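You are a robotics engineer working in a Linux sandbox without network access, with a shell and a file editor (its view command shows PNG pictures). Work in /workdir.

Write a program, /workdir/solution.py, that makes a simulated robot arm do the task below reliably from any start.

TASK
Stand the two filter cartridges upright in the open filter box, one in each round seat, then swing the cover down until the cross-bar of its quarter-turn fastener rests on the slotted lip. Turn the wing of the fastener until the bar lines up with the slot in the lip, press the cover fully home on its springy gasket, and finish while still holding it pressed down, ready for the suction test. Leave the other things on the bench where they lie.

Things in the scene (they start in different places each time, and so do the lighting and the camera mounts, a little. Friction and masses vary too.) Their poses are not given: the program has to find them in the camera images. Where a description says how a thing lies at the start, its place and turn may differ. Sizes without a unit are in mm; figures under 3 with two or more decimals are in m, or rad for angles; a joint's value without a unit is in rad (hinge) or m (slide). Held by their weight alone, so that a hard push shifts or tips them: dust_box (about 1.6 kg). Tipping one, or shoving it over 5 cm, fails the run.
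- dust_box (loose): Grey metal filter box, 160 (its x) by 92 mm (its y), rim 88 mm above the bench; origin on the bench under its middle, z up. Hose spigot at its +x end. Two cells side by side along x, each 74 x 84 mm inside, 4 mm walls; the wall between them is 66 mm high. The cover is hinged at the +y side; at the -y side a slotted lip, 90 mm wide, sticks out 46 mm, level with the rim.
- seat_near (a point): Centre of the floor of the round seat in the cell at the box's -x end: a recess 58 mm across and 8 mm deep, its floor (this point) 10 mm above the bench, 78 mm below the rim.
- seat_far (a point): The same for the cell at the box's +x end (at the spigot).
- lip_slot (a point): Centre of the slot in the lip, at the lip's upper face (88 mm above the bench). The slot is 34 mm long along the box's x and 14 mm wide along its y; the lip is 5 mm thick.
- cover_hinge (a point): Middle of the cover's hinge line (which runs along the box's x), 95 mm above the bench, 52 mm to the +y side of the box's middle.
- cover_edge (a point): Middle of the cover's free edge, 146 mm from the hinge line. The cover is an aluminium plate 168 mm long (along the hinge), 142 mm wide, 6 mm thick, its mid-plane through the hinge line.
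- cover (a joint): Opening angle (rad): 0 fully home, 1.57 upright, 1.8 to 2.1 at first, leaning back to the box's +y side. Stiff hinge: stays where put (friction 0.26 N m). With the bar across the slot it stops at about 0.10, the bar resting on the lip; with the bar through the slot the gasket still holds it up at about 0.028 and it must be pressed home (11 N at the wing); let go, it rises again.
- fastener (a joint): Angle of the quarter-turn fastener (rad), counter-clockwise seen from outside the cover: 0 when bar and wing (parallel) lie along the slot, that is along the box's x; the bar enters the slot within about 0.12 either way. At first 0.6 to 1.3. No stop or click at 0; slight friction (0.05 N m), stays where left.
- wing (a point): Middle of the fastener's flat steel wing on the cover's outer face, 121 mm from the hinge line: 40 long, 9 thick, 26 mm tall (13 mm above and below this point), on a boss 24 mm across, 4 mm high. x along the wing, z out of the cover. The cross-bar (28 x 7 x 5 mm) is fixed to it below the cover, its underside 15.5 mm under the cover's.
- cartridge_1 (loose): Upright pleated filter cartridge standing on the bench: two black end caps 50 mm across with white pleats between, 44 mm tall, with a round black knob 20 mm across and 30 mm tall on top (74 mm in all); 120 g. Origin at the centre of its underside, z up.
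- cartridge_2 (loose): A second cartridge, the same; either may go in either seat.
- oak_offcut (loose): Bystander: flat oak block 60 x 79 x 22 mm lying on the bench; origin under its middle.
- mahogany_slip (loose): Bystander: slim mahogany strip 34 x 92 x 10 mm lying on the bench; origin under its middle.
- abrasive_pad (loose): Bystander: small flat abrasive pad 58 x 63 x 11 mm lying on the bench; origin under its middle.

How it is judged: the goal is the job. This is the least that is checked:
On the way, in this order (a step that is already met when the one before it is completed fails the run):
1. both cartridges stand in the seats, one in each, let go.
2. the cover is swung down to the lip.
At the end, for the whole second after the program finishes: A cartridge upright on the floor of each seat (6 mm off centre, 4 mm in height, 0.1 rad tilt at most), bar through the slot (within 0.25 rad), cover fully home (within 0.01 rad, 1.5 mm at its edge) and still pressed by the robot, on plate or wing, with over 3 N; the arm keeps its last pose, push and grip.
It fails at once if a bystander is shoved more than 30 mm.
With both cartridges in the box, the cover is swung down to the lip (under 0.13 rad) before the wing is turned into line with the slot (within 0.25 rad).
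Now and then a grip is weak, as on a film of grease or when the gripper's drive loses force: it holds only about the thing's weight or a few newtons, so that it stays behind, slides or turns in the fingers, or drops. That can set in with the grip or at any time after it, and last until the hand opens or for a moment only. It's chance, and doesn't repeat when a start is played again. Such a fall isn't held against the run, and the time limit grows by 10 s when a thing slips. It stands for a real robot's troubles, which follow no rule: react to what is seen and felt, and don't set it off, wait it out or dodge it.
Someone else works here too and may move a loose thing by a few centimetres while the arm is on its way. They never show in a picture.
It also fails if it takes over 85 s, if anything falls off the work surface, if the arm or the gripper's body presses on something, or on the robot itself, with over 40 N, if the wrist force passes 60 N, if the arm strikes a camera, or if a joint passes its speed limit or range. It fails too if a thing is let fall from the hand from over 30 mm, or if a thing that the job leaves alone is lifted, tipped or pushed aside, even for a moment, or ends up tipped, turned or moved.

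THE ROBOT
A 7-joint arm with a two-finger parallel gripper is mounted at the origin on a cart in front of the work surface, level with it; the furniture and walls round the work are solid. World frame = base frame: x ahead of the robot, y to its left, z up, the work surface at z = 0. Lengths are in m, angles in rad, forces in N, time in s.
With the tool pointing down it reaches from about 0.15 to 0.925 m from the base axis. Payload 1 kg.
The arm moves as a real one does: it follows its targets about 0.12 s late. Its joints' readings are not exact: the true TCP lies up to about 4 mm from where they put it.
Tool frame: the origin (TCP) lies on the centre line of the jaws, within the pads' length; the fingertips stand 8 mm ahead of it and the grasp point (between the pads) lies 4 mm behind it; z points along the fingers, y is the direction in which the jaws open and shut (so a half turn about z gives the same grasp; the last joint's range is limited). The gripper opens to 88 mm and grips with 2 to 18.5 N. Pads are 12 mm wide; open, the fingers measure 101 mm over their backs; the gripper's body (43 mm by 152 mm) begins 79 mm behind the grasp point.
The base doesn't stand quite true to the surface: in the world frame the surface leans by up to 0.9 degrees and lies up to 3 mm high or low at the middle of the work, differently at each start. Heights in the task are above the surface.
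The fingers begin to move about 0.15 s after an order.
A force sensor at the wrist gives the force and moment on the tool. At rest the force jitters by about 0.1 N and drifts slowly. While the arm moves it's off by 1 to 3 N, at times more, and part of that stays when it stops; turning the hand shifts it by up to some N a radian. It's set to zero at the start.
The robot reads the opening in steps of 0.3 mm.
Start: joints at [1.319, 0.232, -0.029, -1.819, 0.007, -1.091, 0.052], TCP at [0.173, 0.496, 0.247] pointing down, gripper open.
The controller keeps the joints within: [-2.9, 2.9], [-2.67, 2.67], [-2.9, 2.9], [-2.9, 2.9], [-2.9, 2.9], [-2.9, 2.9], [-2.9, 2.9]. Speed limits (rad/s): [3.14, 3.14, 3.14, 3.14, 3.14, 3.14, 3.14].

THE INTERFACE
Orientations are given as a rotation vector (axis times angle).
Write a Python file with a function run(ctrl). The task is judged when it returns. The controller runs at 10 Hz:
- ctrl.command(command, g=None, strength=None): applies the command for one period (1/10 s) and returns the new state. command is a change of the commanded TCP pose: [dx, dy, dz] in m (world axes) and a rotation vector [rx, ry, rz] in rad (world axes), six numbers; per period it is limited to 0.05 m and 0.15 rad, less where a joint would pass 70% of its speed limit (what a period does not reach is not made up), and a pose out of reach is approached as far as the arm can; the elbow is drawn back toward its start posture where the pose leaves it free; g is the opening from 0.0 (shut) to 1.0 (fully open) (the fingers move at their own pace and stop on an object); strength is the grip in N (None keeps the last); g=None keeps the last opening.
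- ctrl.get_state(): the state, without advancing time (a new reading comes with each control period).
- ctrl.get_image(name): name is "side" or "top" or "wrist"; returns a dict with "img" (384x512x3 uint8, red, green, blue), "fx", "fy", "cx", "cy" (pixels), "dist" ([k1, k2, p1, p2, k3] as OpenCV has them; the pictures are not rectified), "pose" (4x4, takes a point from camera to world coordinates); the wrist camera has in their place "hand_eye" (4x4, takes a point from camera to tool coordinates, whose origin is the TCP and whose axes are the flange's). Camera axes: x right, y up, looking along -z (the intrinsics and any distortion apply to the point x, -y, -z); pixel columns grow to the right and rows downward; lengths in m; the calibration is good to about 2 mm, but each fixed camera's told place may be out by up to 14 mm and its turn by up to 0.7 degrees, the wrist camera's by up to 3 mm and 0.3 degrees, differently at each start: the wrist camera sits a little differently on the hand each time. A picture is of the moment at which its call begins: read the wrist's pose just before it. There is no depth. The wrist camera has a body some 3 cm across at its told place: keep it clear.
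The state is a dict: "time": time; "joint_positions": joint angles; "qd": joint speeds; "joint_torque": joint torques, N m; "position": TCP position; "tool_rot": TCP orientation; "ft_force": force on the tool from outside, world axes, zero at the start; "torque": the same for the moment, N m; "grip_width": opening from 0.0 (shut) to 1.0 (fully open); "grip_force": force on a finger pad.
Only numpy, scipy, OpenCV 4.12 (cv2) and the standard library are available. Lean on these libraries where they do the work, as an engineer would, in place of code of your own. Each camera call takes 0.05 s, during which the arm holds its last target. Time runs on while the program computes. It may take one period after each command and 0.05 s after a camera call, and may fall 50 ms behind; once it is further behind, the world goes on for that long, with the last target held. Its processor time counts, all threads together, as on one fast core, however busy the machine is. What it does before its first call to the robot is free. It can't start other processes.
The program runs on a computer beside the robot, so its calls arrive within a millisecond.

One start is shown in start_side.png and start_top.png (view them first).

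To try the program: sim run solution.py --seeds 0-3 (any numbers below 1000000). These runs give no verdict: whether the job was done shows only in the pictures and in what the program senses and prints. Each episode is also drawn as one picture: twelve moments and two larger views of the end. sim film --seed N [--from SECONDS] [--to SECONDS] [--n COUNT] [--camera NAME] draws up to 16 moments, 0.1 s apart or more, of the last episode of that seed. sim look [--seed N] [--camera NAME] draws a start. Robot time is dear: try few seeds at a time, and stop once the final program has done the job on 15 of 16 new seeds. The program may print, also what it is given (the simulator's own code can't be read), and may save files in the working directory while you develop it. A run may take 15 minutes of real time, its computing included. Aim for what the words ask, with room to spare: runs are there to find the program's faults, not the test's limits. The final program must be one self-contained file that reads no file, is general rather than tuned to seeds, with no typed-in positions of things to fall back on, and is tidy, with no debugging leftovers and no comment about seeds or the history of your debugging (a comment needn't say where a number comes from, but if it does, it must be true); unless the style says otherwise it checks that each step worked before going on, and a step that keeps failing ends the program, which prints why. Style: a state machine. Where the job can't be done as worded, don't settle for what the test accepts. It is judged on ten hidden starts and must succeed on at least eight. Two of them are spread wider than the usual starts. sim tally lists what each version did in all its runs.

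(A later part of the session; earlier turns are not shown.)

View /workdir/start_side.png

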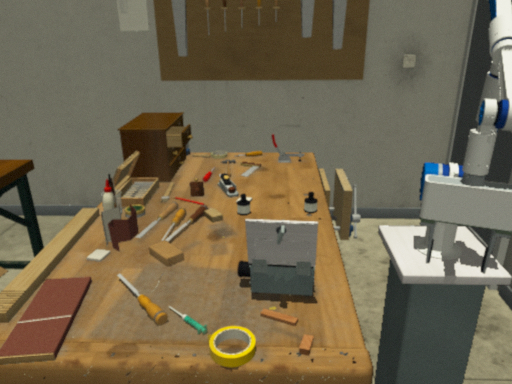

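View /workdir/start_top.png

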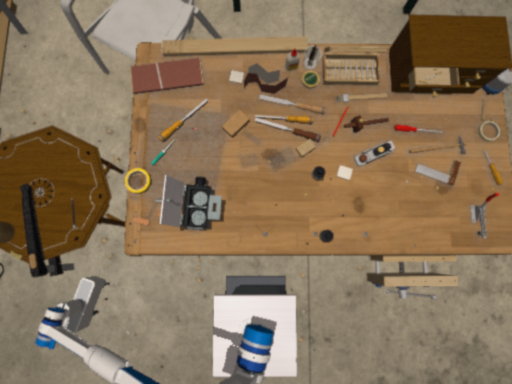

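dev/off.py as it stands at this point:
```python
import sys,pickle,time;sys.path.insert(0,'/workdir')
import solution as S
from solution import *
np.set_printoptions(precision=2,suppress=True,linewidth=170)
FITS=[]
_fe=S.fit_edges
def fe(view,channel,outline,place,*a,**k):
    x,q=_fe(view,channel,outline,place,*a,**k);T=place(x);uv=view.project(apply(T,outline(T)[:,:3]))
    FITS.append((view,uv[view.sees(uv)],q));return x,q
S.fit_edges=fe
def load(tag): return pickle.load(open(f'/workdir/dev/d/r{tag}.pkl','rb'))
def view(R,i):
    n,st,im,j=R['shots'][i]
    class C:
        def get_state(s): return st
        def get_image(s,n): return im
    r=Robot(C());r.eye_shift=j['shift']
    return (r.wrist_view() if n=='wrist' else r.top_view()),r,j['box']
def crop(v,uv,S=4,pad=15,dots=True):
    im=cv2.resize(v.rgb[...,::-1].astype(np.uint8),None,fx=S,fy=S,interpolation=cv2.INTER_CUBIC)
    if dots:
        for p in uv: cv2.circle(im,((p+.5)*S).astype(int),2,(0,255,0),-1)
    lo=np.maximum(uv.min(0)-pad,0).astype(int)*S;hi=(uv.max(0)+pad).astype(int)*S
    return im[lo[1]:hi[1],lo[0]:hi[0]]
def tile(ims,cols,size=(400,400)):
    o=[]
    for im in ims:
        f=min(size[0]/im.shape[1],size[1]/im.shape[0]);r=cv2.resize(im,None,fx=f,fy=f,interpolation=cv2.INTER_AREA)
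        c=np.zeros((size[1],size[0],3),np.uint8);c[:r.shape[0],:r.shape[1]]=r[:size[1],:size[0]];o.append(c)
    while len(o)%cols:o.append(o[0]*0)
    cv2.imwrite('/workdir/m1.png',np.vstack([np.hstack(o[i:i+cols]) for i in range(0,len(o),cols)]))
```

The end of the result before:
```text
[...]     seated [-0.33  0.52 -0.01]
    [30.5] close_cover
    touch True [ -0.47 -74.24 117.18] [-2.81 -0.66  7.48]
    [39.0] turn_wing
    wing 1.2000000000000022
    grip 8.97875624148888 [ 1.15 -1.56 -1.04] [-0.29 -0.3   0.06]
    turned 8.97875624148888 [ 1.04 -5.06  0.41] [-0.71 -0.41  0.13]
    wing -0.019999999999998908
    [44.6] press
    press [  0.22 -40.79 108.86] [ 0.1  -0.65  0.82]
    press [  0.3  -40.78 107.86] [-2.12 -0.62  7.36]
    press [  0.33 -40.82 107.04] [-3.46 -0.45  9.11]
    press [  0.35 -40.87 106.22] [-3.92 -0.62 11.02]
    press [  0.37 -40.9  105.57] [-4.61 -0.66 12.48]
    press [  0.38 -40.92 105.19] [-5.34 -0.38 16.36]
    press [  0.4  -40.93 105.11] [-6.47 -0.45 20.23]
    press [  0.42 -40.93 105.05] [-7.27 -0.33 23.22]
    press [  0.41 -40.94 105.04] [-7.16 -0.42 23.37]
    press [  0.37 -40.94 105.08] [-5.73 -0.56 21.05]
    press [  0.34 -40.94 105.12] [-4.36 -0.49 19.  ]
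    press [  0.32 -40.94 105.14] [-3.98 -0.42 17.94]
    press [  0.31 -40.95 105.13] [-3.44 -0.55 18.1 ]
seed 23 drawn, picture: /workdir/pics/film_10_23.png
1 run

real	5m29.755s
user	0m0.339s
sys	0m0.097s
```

```bash
cd /workdir; cat > dev/t5.py <<'E'
from off import *
ims=[]
for tag in (2,3,6,13,16,23):
    R=load(tag)
    idx=[i for i,s in enumerate(R['shots']) if s[3] and s[3]['state']=='seat']
    for i,x in ((idx[3],39),(idx[7],-39)):
        v,r,b=view(R,i);g=apply(flat(b),vec(x,0,10));d=fit_collar(v,g,(.005,.005,.0002),(8,4,2));print(tag,i,None if d is None else (d-g)/MM,FITS[-1][2]);ims.append(crop(*FITS[-1][:2],pad=30))
tile(ims,4,(480,400))
E
python3 dev/t5.py
```

View /workdir/m1.png

```text
2 15 [-0.39  0.24  0.  ] 0.8888888888888888
2 29 [-1.09 -0.13  0.  ] 0.9714285714285714
3 13 [-0.2   0.11 -0.  ] 1.0
3 25 [-0.7  -0.27 -0.01] 1.0
6 14 [ 2.26 -5.97 -0.01] 0.8571428571428571
6 27 [ 2.87 -5.5  -0.02] 0.9428571428571428
13 15 [-0.5  -0.48 -0.01] 0.9714285714285714
13 30 None 0.4
16 15 [-0.29  0.1  -0.  ] 1.0
16 27 [-0.1   0.2  -0.01] 1.0
23 15 [-0.72  0.42 -0.01] 1.0
23 29 [-0.33  0.52 -0.01] 1.0
```

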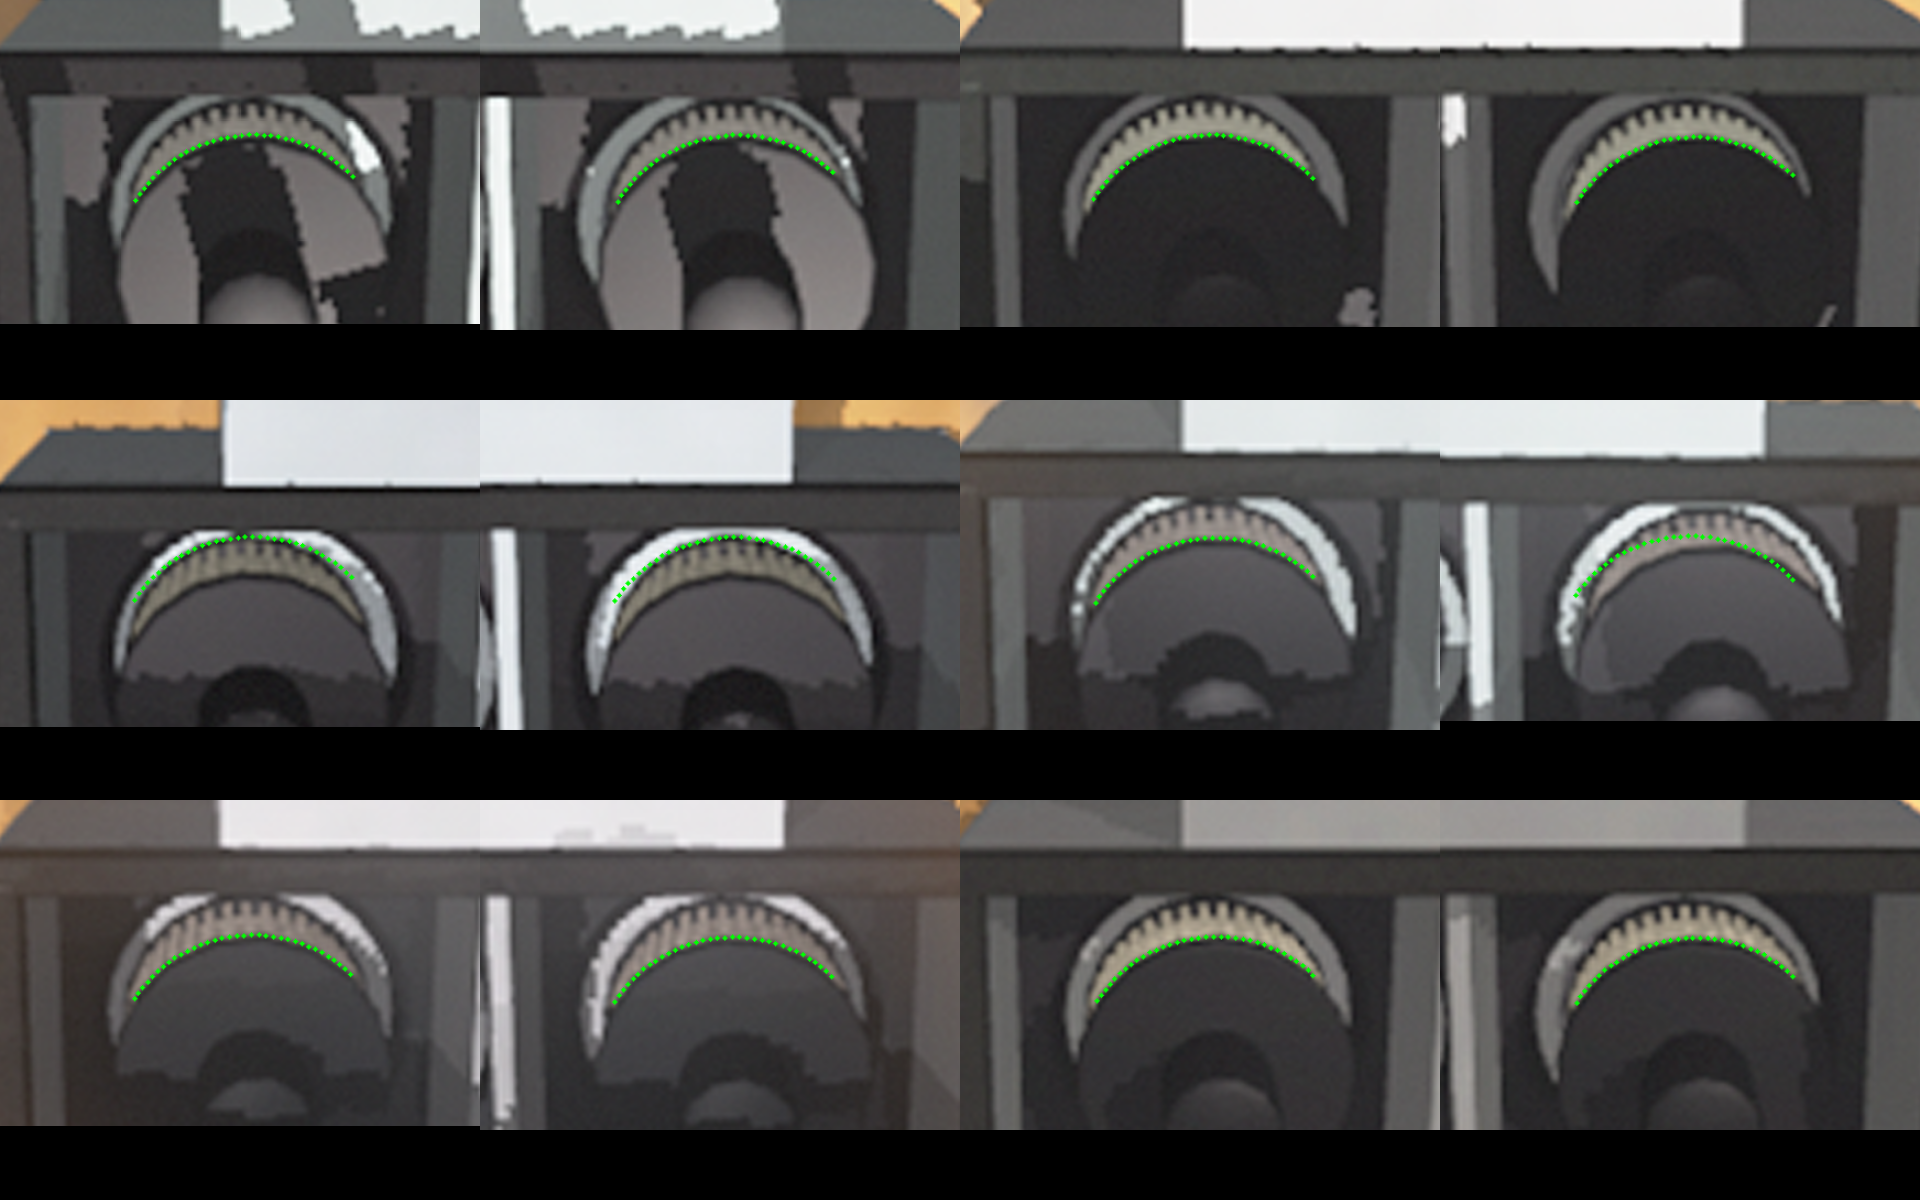

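```bash
cd /workdir; cat > dev/t6.py <<'E'
from off import *
ims=[]
for tag in (20,2,3,6,13,16,23):
    R=load(tag)
    for k,uv,q,x in R['fits']:
        if R['shots'][k][3]['state'] in('approach','grasp') and len(uv)>40:
            v,r,b=view(R,k);c=fit_cartridge(v,x);print(tag,k,c/MM,round(FITS[-1][2],2),'box z',round(b[2]/MM,1))
            if R['shots'][k][3]['state']=='grasp':ims.append(crop(*FITS[-1][:2],pad=8,S=5))
tile(ims,5,(390,420))
E
python3 dev/t6.py
```

View /workdir/m1.png

```text
20 3 [ 446.16 -137.69    1.23] 0.84 box z 2.8
20 4 [ 445.6  -138.14    1.39] 0.89 box z 2.8
20 10 [ 525.59 -292.04    3.13] 0.82 box z 2.2
20 11 [ 525.18 -292.25    3.12] 0.89 box z 2.2
2 3 [ 567.71 -223.42   -3.89] 0.95 box z -0.3
2 4 [ 567.75 -223.36   -4.21] 0.98 box z -0.3
2 16 [ 544.38 -305.77   -5.19] 0.99 box z -0.1
2 17 [ 544.47 -305.71   -4.86] 0.98 box z -0.1
3 3 [ 598.64 -122.2    -3.1 ] 0.88 box z -0.2
3 4 [ 598.19 -122.9    -2.9 ] 0.84 box z -0.2
3 14 [ 517.71 -164.43   -3.94] 0.88 box z -0.1
3 15 [ 517.37 -164.8    -3.95] 0.92 box z -0.1
6 3 [ 668.19 -149.66    1.24] 0.99 box z 5.6
6 4 [ 667.91 -149.92    1.52] 1.0 box z 5.6
6 15 [ 515.   -263.01    2.9 ] 1.0 box z 5.6
6 16 [ 514.65 -263.06    2.7 ] 1.0 box z 5.6
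13 3 [ 678.59 -185.46   -1.47] 1.0 box z 1.9
13 4 [ 678.73 -185.47   -1.68] 1.0 box z 1.9
13 16 [ 460.55 -354.27    0.34] 0.99 box z 2.1
13 17 [ 460.91 -354.57   -0.33] 0.98 box z 2.1
16 3 [ 514.73 -338.16    5.62] 0.98 box z 5.7
16 4 [ 514.48 -338.01    5.4 ] 0.93 box z 5.7
16 16 [ 625.23 -172.43    4.12] 0.88 box z 5.5
16 17 [ 624.9  -172.24    4.18] 0.93 box z 5.5
23 3 [ 432.85 -265.32    5.69] 0.97 box z 5.1
23 4 [ 432.61 -265.36    5.46] 0.98 box z 5.1
23 16 [ 682.89 -273.18    7.1 ] 0.95 box z 5.2
23 17 [ 682.25 -272.99    6.79] 0.97 box z 5.2
```

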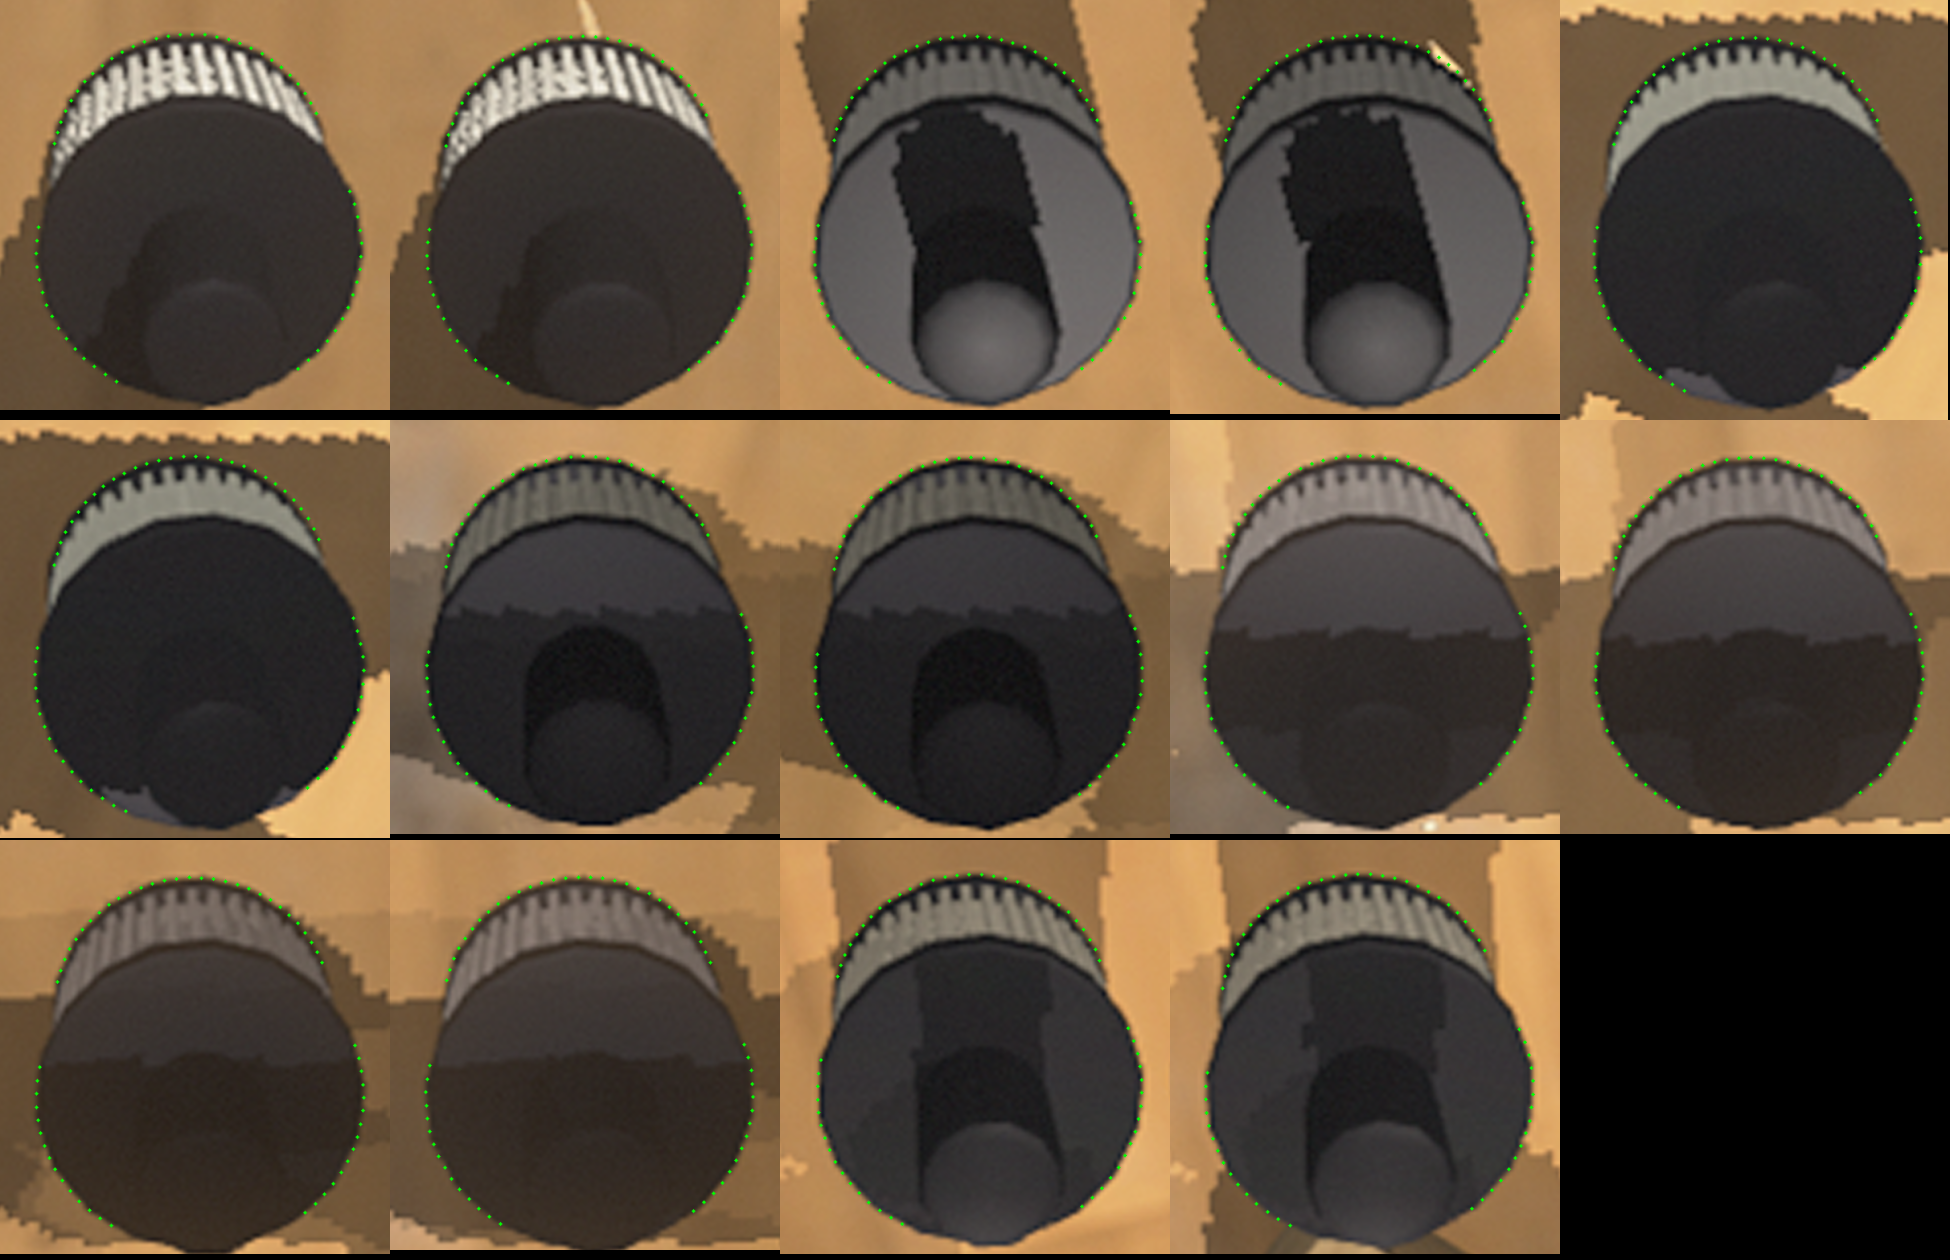

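```bash
cd /workdir; cat > dev/t7.py <<'E'
from off import *
ims=[]
for tag in (20,2,3,6,13,16,23):
    R=load(tag)
    for k,s in enumerate(R['shots']):
        if s[3] and s[3]['state'] in('calibrate','seat'):
            v,r,b=view(R,k);c=fit_box(v,b);print(tag,k,c/MM,round(FITS[-1][2],2),round(r.position[2],3))
            if tag in(23,3) and k>2:ims.append(crop(*FITS[-1][:2],pad=8,S=5))
tile(ims,4,(490,300))
E
python3 dev/t7.py
```

View /workdir/m1.png

```text
20 1 [597.59  -9.96   3.53   7.03] 0.99 0.19
20 2 [598.88  -9.06   2.82   8.26] 0.96 0.194
20 6 [598.12  -9.73   2.23   5.32] 0.95 0.176
20 7 [598.2   -9.74   2.3    4.32] 0.92 0.175
20 8 [598.01 -10.31   2.19   4.8 ] 0.87 0.082
20 9 [598.03  -9.77   1.92   4.78] 0.92 0.174
20 13 [598.05 -10.69   3.57   6.28] 1.0 0.175
20 14 [598.08 -10.71   3.43   6.05] 0.99 0.175
20 15 [597.96 -11.34   3.11   4.52] 0.98 0.082
20 16 [598.17 -10.71   3.49   5.31] 0.99 0.173
2 1 [ 608.45   41.85   -0.31 -296.87] 1.0 0.191
2 2 [ 611.08   45.77   -0.31 -295.93] 0.98 0.189
2 12 [ 610.64   43.38   -0.1  -297.33] 0.97 0.172
2 13 [ 610.62   43.38   -0.15 -297.38] 0.99 0.172
2 14 [ 610.75   43.08   -0.96 -298.14] 0.87 0.081
2 15 [ 610.55   43.41   -0.17 -296.59] 1.0 0.171
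2 26 [ 610.15   42.48   -0.75 -297.78] 0.99 0.172
2 27 [ 610.21   42.45   -0.66 -298.82] 1.0 0.172
2 28 [ 610.34   42.06   -1.31 -298.25] 0.96 0.081
2 29 [ 610.32   42.43   -0.75 -299.48] 1.0 0.171
3 1 [567.57  40.98   0.61 291.25] 0.98 0.19
3 2 [568.55  41.86  -0.17 296.07] 1.0 0.191
3 10 [568.35  41.47  -0.14 290.03] 0.91 0.172
3 11 [568.47  41.51  -0.13 288.13] 0.91 0.172
3 12 [569.    41.33   0.04 288.95] 0.85 0.08
3 13 [568.35  41.49  -0.13 289.57] 0.92 0.172
3 22 [567.89  40.18   0.89 294.01] 1.0 0.172
3 23 [568.05  40.26   0.9  291.45] 0.97 0.172
3 24 [567.99  39.78   0.13 289.72] 0.99 0.081
3 25 [567.94  40.19   0.92 293.27] 1.0 0.171
6 1 [485.86  34.15   5.62 263.08] 0.96 0.191
6 2 [485.62  35.86   5.64 265.61] 1.0 0.196
6 11 [485.94  35.3    5.59 262.42] 0.94 0.178
6 12 [486.02  35.37   5.59 260.98] 0.97 0.178
6 13 [486.39  35.1    5.84 261.81] 0.86 0.086
6 14 [486.01  35.37   5.46 260.65] 0.96 0.177
6 24 [485.9   34.23   6.02 263.79] 0.99 0.178
6 25 [486.02  34.21   5.86 262.56] 0.98 0.178
6 26 [485.99  33.75   4.93 260.58] 0.86 0.086
6 27 [486.02  34.23   5.83 262.67] 0.97 0.177
13 1 [ 632.51   78.28    1.68 -177.28] 1.0 0.191
13 2 [ 630.63   79.76    1.9  -176.63] 0.99 0.191
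13 12 [ 631.73   79.62    2.09 -176.65] 1.0 0.175
13 13 [ 631.76   79.62    2.07 -176.78] 0.99 0.174
13 14 [ 632.18   79.57    1.8  -177.26] 0.96 0.082
13 15 [ 631.79   79.66    2.08 -177.12] 0.97 0.173
13 27 [ 631.28   78.75    1.71 -176.14] 0.97 0.174
13 28 [ 631.27   78.75    1.78 -176.11] 0.97 0.174
13 29 [ 631.64   78.63    0.71 -177.61] 0.95 0.081
13 30 [ 631.42   78.74    1.61 -177.44] 1.0 0.173
16 1 [ 524.86  -40.91    6.38 -117.76] 1.0 0.191
16 2 [ 527.95  -37.99    5.67 -117.5 ] 0.98 0.196
16 12 [ 526.73  -39.86    5.52 -116.28] 0.92 0.178
16 13 [ 526.95  -39.91    5.66 -119.05] 0.99 0.178
16 14 [ 526.88  -40.3     4.9  -118.23] 0.99 0.086
16 15 [ 526.91  -39.92    5.75 -118.  ] 0.97 0.177
16 24 [ 526.64  -40.92    5.74 -118.64] 0.97 0.178
16 25 [ 526.37  -40.93    5.88 -115.18] 0.98 0.178
16 26 [ 526.64  -41.37    4.88 -118.29] 0.96 0.086
16 27 [ 526.41  -40.9     5.78 -115.3 ] 0.97 0.177
23 1 [ 478.99   91.67    5.39 -281.76] 1.0 0.191
23 2 [ 480.25   93.75    5.08 -283.56] 0.98 0.195
23 12 [ 480.13   92.81    5.18 -281.17] 0.95 0.177
23 13 [ 480.26   92.71    5.25 -283.29] 0.95 0.177
23 14 [ 480.1    92.22    3.84 -283.28] 0.91 0.085
23 15 [ 480.28   92.7     5.13 -282.66] 0.97 0.176
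23 26 [ 479.47   91.94    4.97 -281.86] 0.97 0.178
23 27 [ 479.5    91.98    4.89 -281.57] 0.99 0.178
23 28 [ 479.76   91.33    4.37 -283.91] 0.97 0.083
23 29 [ 479.5    91.9     5.02 -281.91] 0.99 0.177
```

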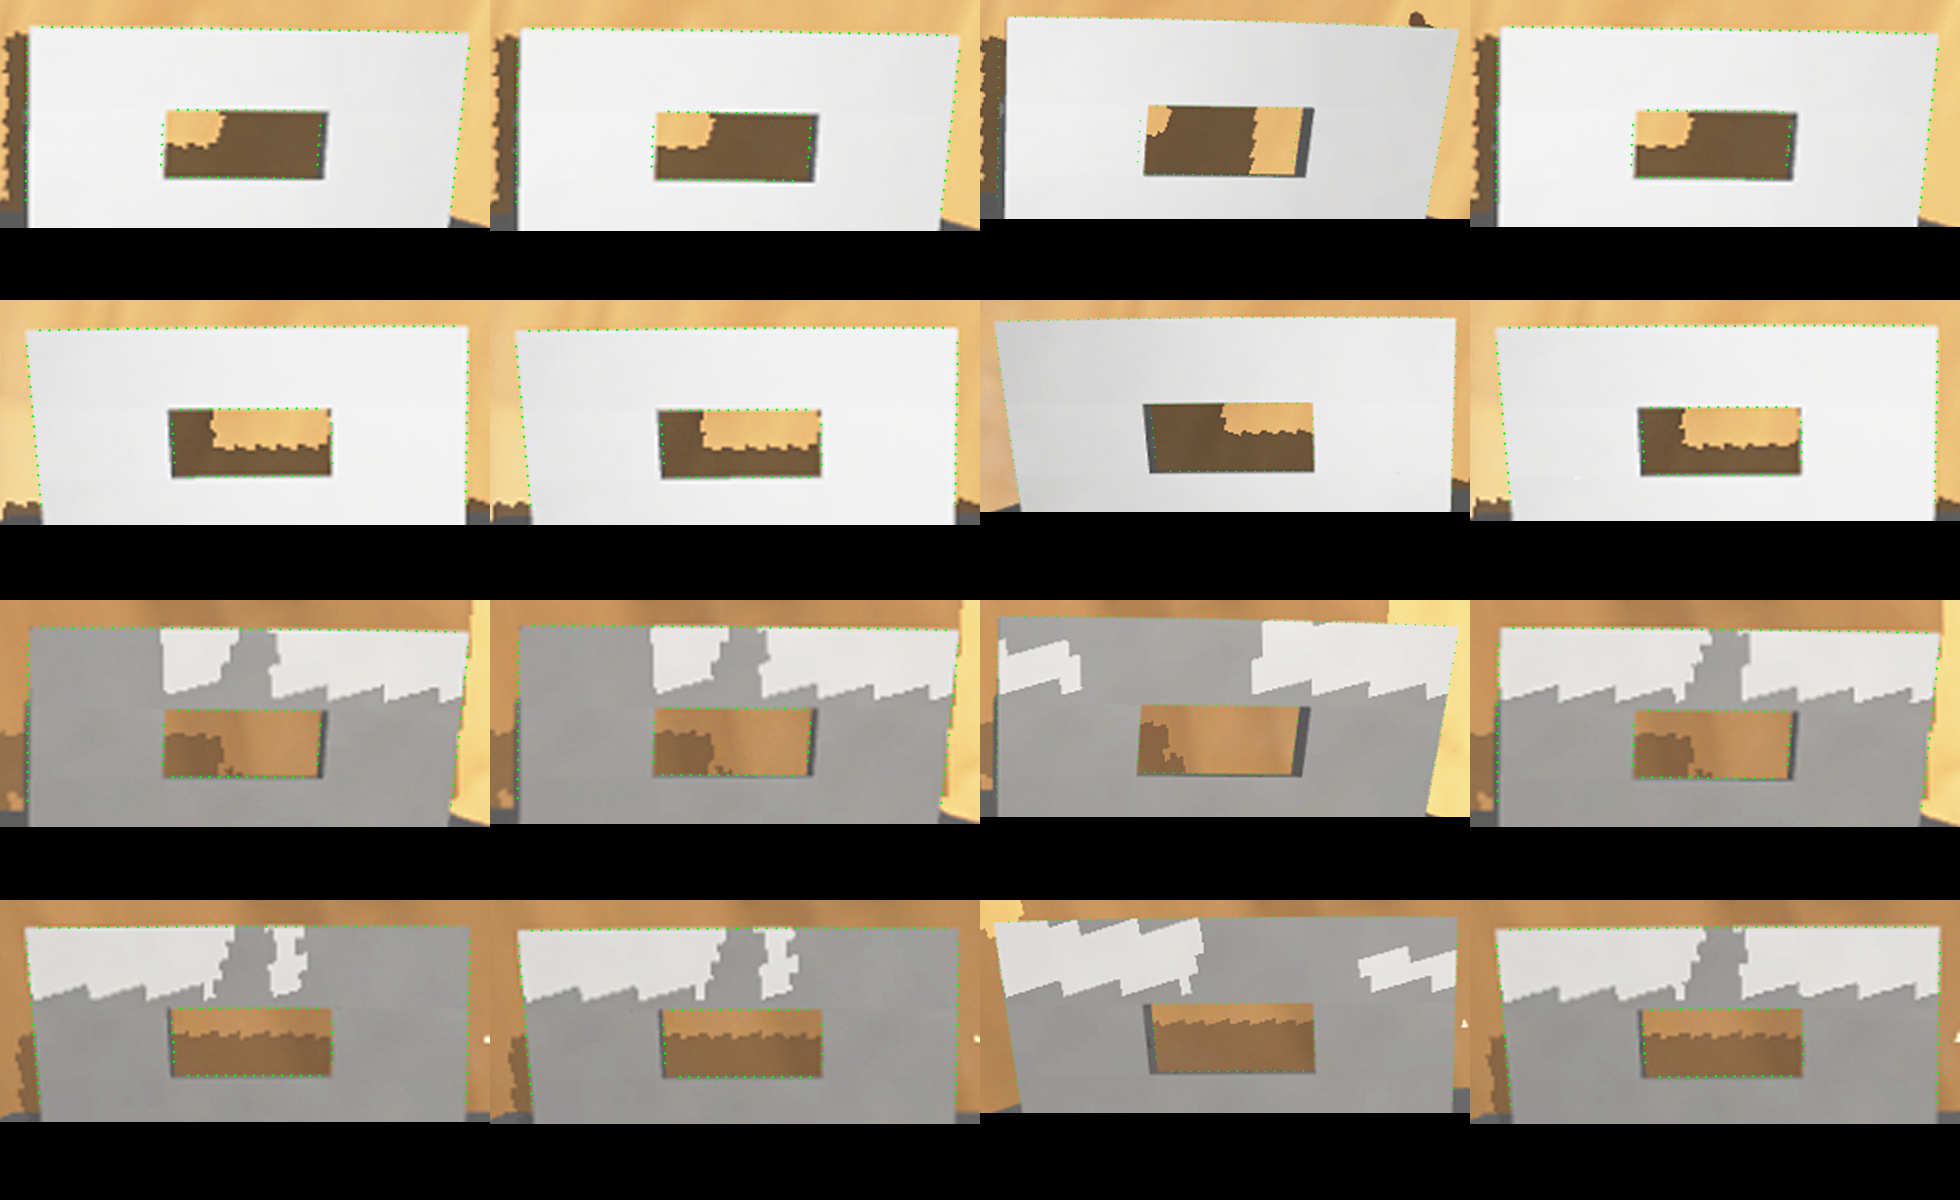

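```bash
cd /workdir; python3 - <<'E'
import pickle,numpy as np
np.set_printoptions(precision=2,suppress=True,linewidth=170)
R=pickle.load(open('dev/d/r23.pkl','rb'))
for c,g,s in R['log']:
    if 14.8<s['time']<17.1 or 27.6<s['time']<29.8 or 20.5<s['time']<23.5: print(f"{s['time']:.2f}",c[:3]*1e3,g,s['position']*1e3,s['ft_force'],s['torque'],round(s['grip_width']*88,1),round(s['grip_force'],1))
E
```

```text
14.82 [0. 0. 0.] None [516.02  82.18  85.28] [-1.86 -0.75 -0.96] [ 0.   -0.02 -0.05] 19.6 18.5
14.92 [0. 0. 0.] None [516.23  82.21  84.57] [-1.78 -0.56 -0.71] [ 0.01 -0.02 -0.03] 19.6 18.5
15.02 [0. 0. 0.] None [516.24  82.22  84.57] [-1.75 -0.61 -0.74] [ 0.   -0.   -0.03] 19.6 18.5
15.17 [ 0.    0.   -0.73] None [516.14  82.21  84.37] [-1.74 -0.62 -0.79] [ 0.01 -0.02 -0.05] 19.6 18.5
15.27 [ 0.    0.   -1.47] None [516.26  82.24  83.7 ] [-1.84 -0.68 -0.8 ] [-0.   -0.01 -0.03] 19.6 18.5
15.37 [ 0.    0.   -1.47] None [516.54  82.3   82.51] [-2.08 -0.6  -0.71] [ 0.   -0.03 -0.04] 19.6 18.5
15.47 [ 0.    0.   -1.47] None [516.47  82.28  80.98] [-2.25 -0.51 -0.6 ] [ 0.   -0.02 -0.04] 19.6 18.5
15.57 [ 0.    0.   -1.47] None [516.32  82.24  79.42] [-1.79 -0.31 -0.85] [ 0.01 -0.02 -0.06] 19.6 18.5
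15.67 [ 0.    0.   -1.47] None [516.27  82.23  77.92] [-2.2  -0.49 -0.82] [ 0.01 -0.02 -0.04] 19.6 18.5
15.77 [ 0.    0.   -1.47] None [516.25  82.23  76.45] [-2.11 -0.3  -0.8 ] [ 0.01 -0.01 -0.06] 19.6 18.5
15.87 [ 0.    0.   -1.47] None [516.23  82.22  74.98] [-1.82 -0.5  -0.67] [ 0.   -0.01 -0.03] 19.6 18.5
15.97 [ 0.    0.   -1.47] None [516.23  82.22  73.51] [-2.1  -0.47 -0.6 ] [ 0.   -0.02 -0.03] 19.6 18.5
16.07 [ 0.    0.   -1.47] None [516.22  82.22  72.05] [-2.08 -0.79 -1.18] [ 0.01 -0.01 -0.04] 19.6 18.5
16.17 [ 0.    0.   -1.47] None [516.16  82.22  70.81] [-3.23 -0.06  5.26] [ 0.05  0.19 -0.04] 19.6 18.5
16.27 [-0.08 -0.    1.64] None [516.19  82.28  70.76] [-4.42 -0.46  8.1 ] [ 0.05  0.41 -0.05] 19.6 18.5
16.37 [0. 0. 0.] 0.4318181818181818 [516.14  82.26  70.77] [-3.64 -0.5   6.59] [ 0.04  0.26 -0.03] 19.6 18.5
16.47 [0. 0. 0.] None [516.06  82.25  70.58] [-1.92 -0.58  0.05] [ 0.01  0.01 -0.03] 23.6 0.0
16.57 [0. 0. 0.] None [516.06  82.2   70.51] [-1.75 -0.71  0.06] [ 0.01 -0.01 -0.04] 35.6 0.0
16.67 [0. 0. 0.] None [515.98  82.13  70.45] [-1.8  -0.47 -0.02] [ 0.01 -0.02 -0.04] 37.6 0.0
16.77 [0. 0. 0.] None [515.89  82.11  70.4 ] [-1.77 -0.63 -0.17] [ 0.   -0.01 -0.04] 37.9 0.0
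16.87 [ 0.07 -0.04  5.31] None [515.29  82.    70.45] [-1.74 -0.61 -0.13] [ 0.02 -0.01 -0.04] 37.9 0.0
16.97 [ 0.15 -0.07 10.63] None [514.57  81.8   74.19] [-2.2  -0.55 -0.29] [ 0.02 -0.01 -0.03] 37.9 0.0
17.07 [ 0.22 -0.11 15.94] None [515.25  81.85  84.69] [-1.73 -0.72 -0.29] [ 0.01 -0.02 -0.03] 37.9 0.0
20.57 [0. 0. 0.] None [ 682.98 -273.4   106.71] [-2.01 -0.66  0.25] [ 0.01 -0.02 -0.05] 63.8 0.0
20.67 [0. 0. 0.] None [ 683.49 -272.96  106.69] [-2.06 -0.62  0.19] [-0.   -0.01 -0.05] 63.8 0.0
20.82 [-0.61 -0.02  0.06] None [ 683.7  -273.09  106.6 ] [-2.17 -0.64  0.21] [ 0.   -0.01 -0.05] 63.8 0.0
20.92 [-0.61 -0.02  0.06] None [ 683.6  -273.67  106.76] [-1.84 -0.5   0.15] [-0.   -0.02 -0.05] 63.8 0.0
21.02 [0. 0. 0.] None [ 682.78 -273.92  106.97] [-1.75 -0.52  0.13] [ 0.01 -0.02 -0.04] 63.8 0.0
21.12 [0. 0. 0.] None [ 682.29 -274.02  107.07] [-1.87 -0.58  0.24] [ 0.01 -0.02 -0.05] 63.8 0.0
21.22 [-0.02  0.51 -0.13] None [ 682.11 -273.96  107.1 ] [-1.86 -0.73  0.18] [ 0.01 -0.01 -0.05] 63.8 0.0
21.32 [-0.02  0.51 -0.13] None [ 681.99 -273.57  107.01] [-1.96 -0.78  0.13] [ 0.02 -0.01 -0.04] 63.8 0.0
21.42 [0. 0. 0.] None [ 681.92 -273.07  106.9 ] [-1.84 -0.53  0.02] [ 0.   -0.03 -0.04] 63.8 0.0
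21.52 [0. 0. 0.] None [ 681.9  -272.9   106.87] [-1.7  -0.59  0.24] [ 0.01 -0.01 -0.03] 63.8 0.0
21.62 [ 0.05 -0.01 -5.26] 0.5681818181818182 [ 682.13 -273.    106.59] [-1.87 -0.65  0.28] [ 0.   -0.02 -0.05] 63.8 0.0
21.72 [  0.09  -0.02 -10.51] 0.5681818181818182 [ 682.69 -273.27  103.55] [-1.63 -0.86  0.32] [ 0.   -0.01 -0.03] 59.9 0.0
21.82 [  0.09  -0.02 -10.51] 0.5681818181818182 [ 682.49 -273.16   93.99] [-1.36 -0.29 -0.47] [ 0.    0.   -0.03] 51.2 0.0
21.92 [  0.09  -0.02 -10.51] 0.5681818181818182 [ 682.06 -272.95   82.4 ] [-2.67 -1.6   0.21] [ 0.   -0.01 -0.04] 50.2 0.0
22.02 [ 0.05 -0.01 -5.26] 0.5681818181818182 [ 681.79 -272.83   71.94] [-2.3  -0.54 -0.05] [ 0.   -0.02 -0.04] 49.9 0.0
22.12 [0. 0. 0.] None [ 681.64 -272.77   65.81] [-1.82 -0.88 -0.17] [-0.01 -0.   -0.05] 49.9 0.0
22.22 [0. 0. 0.] None [ 681.99 -272.93   64.72] [-2.07 -0.62 -0.09] [ 0.   -0.03 -0.04] 49.9 0.0
22.32 [0. 0. 0.] None [ 682.23 -273.04   64.71] [-1.84 -0.45  0.05] [-0.01 -0.01 -0.05] 49.9 0.0
22.42 [0. 0. 0.] 0.0 [ 682.34 -273.06   64.67] [-1.92 -0.46 -0.06] [ 0.02 -0.01 -0.02] 49.9 0.0
22.52 [0. 0. 0.] None [ 682.27 -273.02   64.53] [-2.25 -0.66 -0.11] [ 0.01 -0.02 -0.04] 45.9 0.0
22.62 [0. 0. 0.] None [ 682.14 -272.97   64.38] [-2.   -0.46  0.09] [ 0.03 -0.01 -0.05] 29.9 0.0
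22.72 [0. 0. 0.] None [ 682.11 -273.01   64.28] [-1.93 -0.54 -0.03] [ 0.   -0.04 -0.04] 19.6 18.5
22.82 [0. 0. 0.] None [ 682.1  -273.02   64.25] [-2.35 -0.37  0.79] [ 0.02 -0.02 -0.05] 19.6 18.5
22.92 [0.   0.   3.75] None [ 682.12 -272.94   64.42] [-1.85 -0.7  -1.59] [ 0.   -0.04 -0.03] 19.6 18.5
23.02 [0.  0.  7.5] None [ 681.09 -272.39   66.79] [-2.05 -0.64 -1.27] [ 0.01 -0.03 -0.04] 19.6 18.5
23.12 [0.   0.   3.75] None [ 680.57 -272.29   72.73] [-1.93 -1.59 -1.36] [ 0.02  0.   -0.04] 19.6 18.5
23.22 [0. 0. 0.] None [ 681.75 -272.83   78.15] [-1.56 -1.02 -1.43] [-0.   -0.02 -0.04] 19.6 18.5
23.32 [0. 0. 0.] None [ 682.04 -272.93   79.62] [-1.77 -0.6  -1.38] [-0.01 -0.01 -0.06] 19.6 18.5
23.42 [0. 0. 0.] None [ 681.96 -272.87   79.6 ] [-2.02 -0.61 -1.47] [ 0.   -0.02 -0.04] 19.6 18.5
27.62 [0. 0. 0.] None [440.55 103.3   84.18] [-2.29 -0.63 -1.55] [ 0.   -0.01 -0.05] 19.6 18.5
27.72 [0. 0. 0.] None [440.75 103.35  83.44] [-1.94 -0.55 -1.14] [ 0.01 -0.02 -0.04] 19.6 18.5
27.82 [0. 0. 0.] None [440.69 103.33  83.41] [-2.09 -0.48 -1.12] [-0.01 -0.01 -0.05] 19.6 18.5
27.97 [ 0.    0.   -0.73] None [440.43 103.25  83.17] [-2.   -0.38 -1.36] [ 0.01 -0.01 -0.05] 19.6 18.5
28.07 [ 0.    0.   -1.47] None [440.53 103.3   82.49] [-1.87 -0.83 -1.49] [ 0.   -0.02 -0.04] 19.6 18.5
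28.17 [ 0.    0.   -1.47] None [440.79 103.35  81.28] [-2.05 -0.39 -1.68] [ 0.   -0.02 -0.05] 19.6 18.5
28.27 [ 0.    0.   -1.47] None [441.11 103.47  79.92] [-1.78 -0.68 -1.46] [ 0.01 -0.02 -0.04] 19.6 18.5
28.37 [ 0.    0.   -1.47] None [441.38 103.54  78.51] [-1.78 -0.55 -1.26] [ 0.01 -0.02 -0.05] 19.6 18.5
28.47 [ 0.    0.   -1.47] None [441.12 103.47  76.94] [-1.99 -0.91 -1.34] [-0.   -0.01 -0.04] 19.6 18.5
28.57 [ 0.    0.   -1.47] None [440.96 103.41  75.41] [-2.05 -0.79 -1.55] [-0.   -0.   -0.03] 19.6 18.5
28.67 [ 0.    0.   -1.47] None [440.89 103.4   73.92] [-1.91 -0.71 -1.54] [ 0.01 -0.02 -0.05] 19.6 18.5
28.77 [ 0.    0.   -1.47] None [440.83 103.47  73.46] [-5.7  -0.49 12.39] [ 0.04  0.61 -0.04] 19.6 18.5
28.87 [0.14 0.13 2.52] None [440.84 103.48  73.43] [-6.22 -0.42 14.66] [ 0.03  0.71 -0.05] 19.6 18.5
28.97 [0. 0. 0.] 0.4318181818181818 [440.82 103.48  73.49] [-4.71 -0.41  9.4 ] [ 0.02  0.45 -0.04] 19.6 18.5
29.07 [0. 0. 0.] None [440.7  103.44  73.34] [-2.02 -0.45  0.19] [ 0.    0.01 -0.06] 23.6 0.0
29.17 [0. 0. 0.] None [440.61 103.39  73.13] [-1.98 -0.4  -0.09] [ 0.   -0.02 -0.04] 35.6 0.0
29.27 [0. 0. 0.] None [440.45 103.31  73.  ] [-1.93 -0.43  0.13] [ 0.02 -0.01 -0.03] 37.6 0.0
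29.37 [0. 0. 0.] None [440.42 103.28  72.99] [-2.12 -0.41  0.29] [-0.   -0.02 -0.03] 37.9 0.0
29.47 [0.09 0.01 5.19] None [440.3  103.26  73.38] [-2.13 -0.32 -0.26] [-0.   -0.02 -0.05] 37.9 0.0
29.57 [ 0.18  0.02 10.37] None [440.01 103.16  77.35] [-1.87 -0.46 -0.4 ] [ 0.01 -0.02 -0.03] 37.9 0.0
29.67 [ 0.27  0.02 15.56] None [440.46 103.25  87.43] [-1.95 -0.35 -0.43] [ 0.01  0.   -0.04] 37.9 0.0
29.77 [ 0.37  0.03 20.74] None [441.02 103.46 102.66] [-2.25 -0.57 -0.69] [ 0.01 -0.01 -0.04] 37.9 0.0
```

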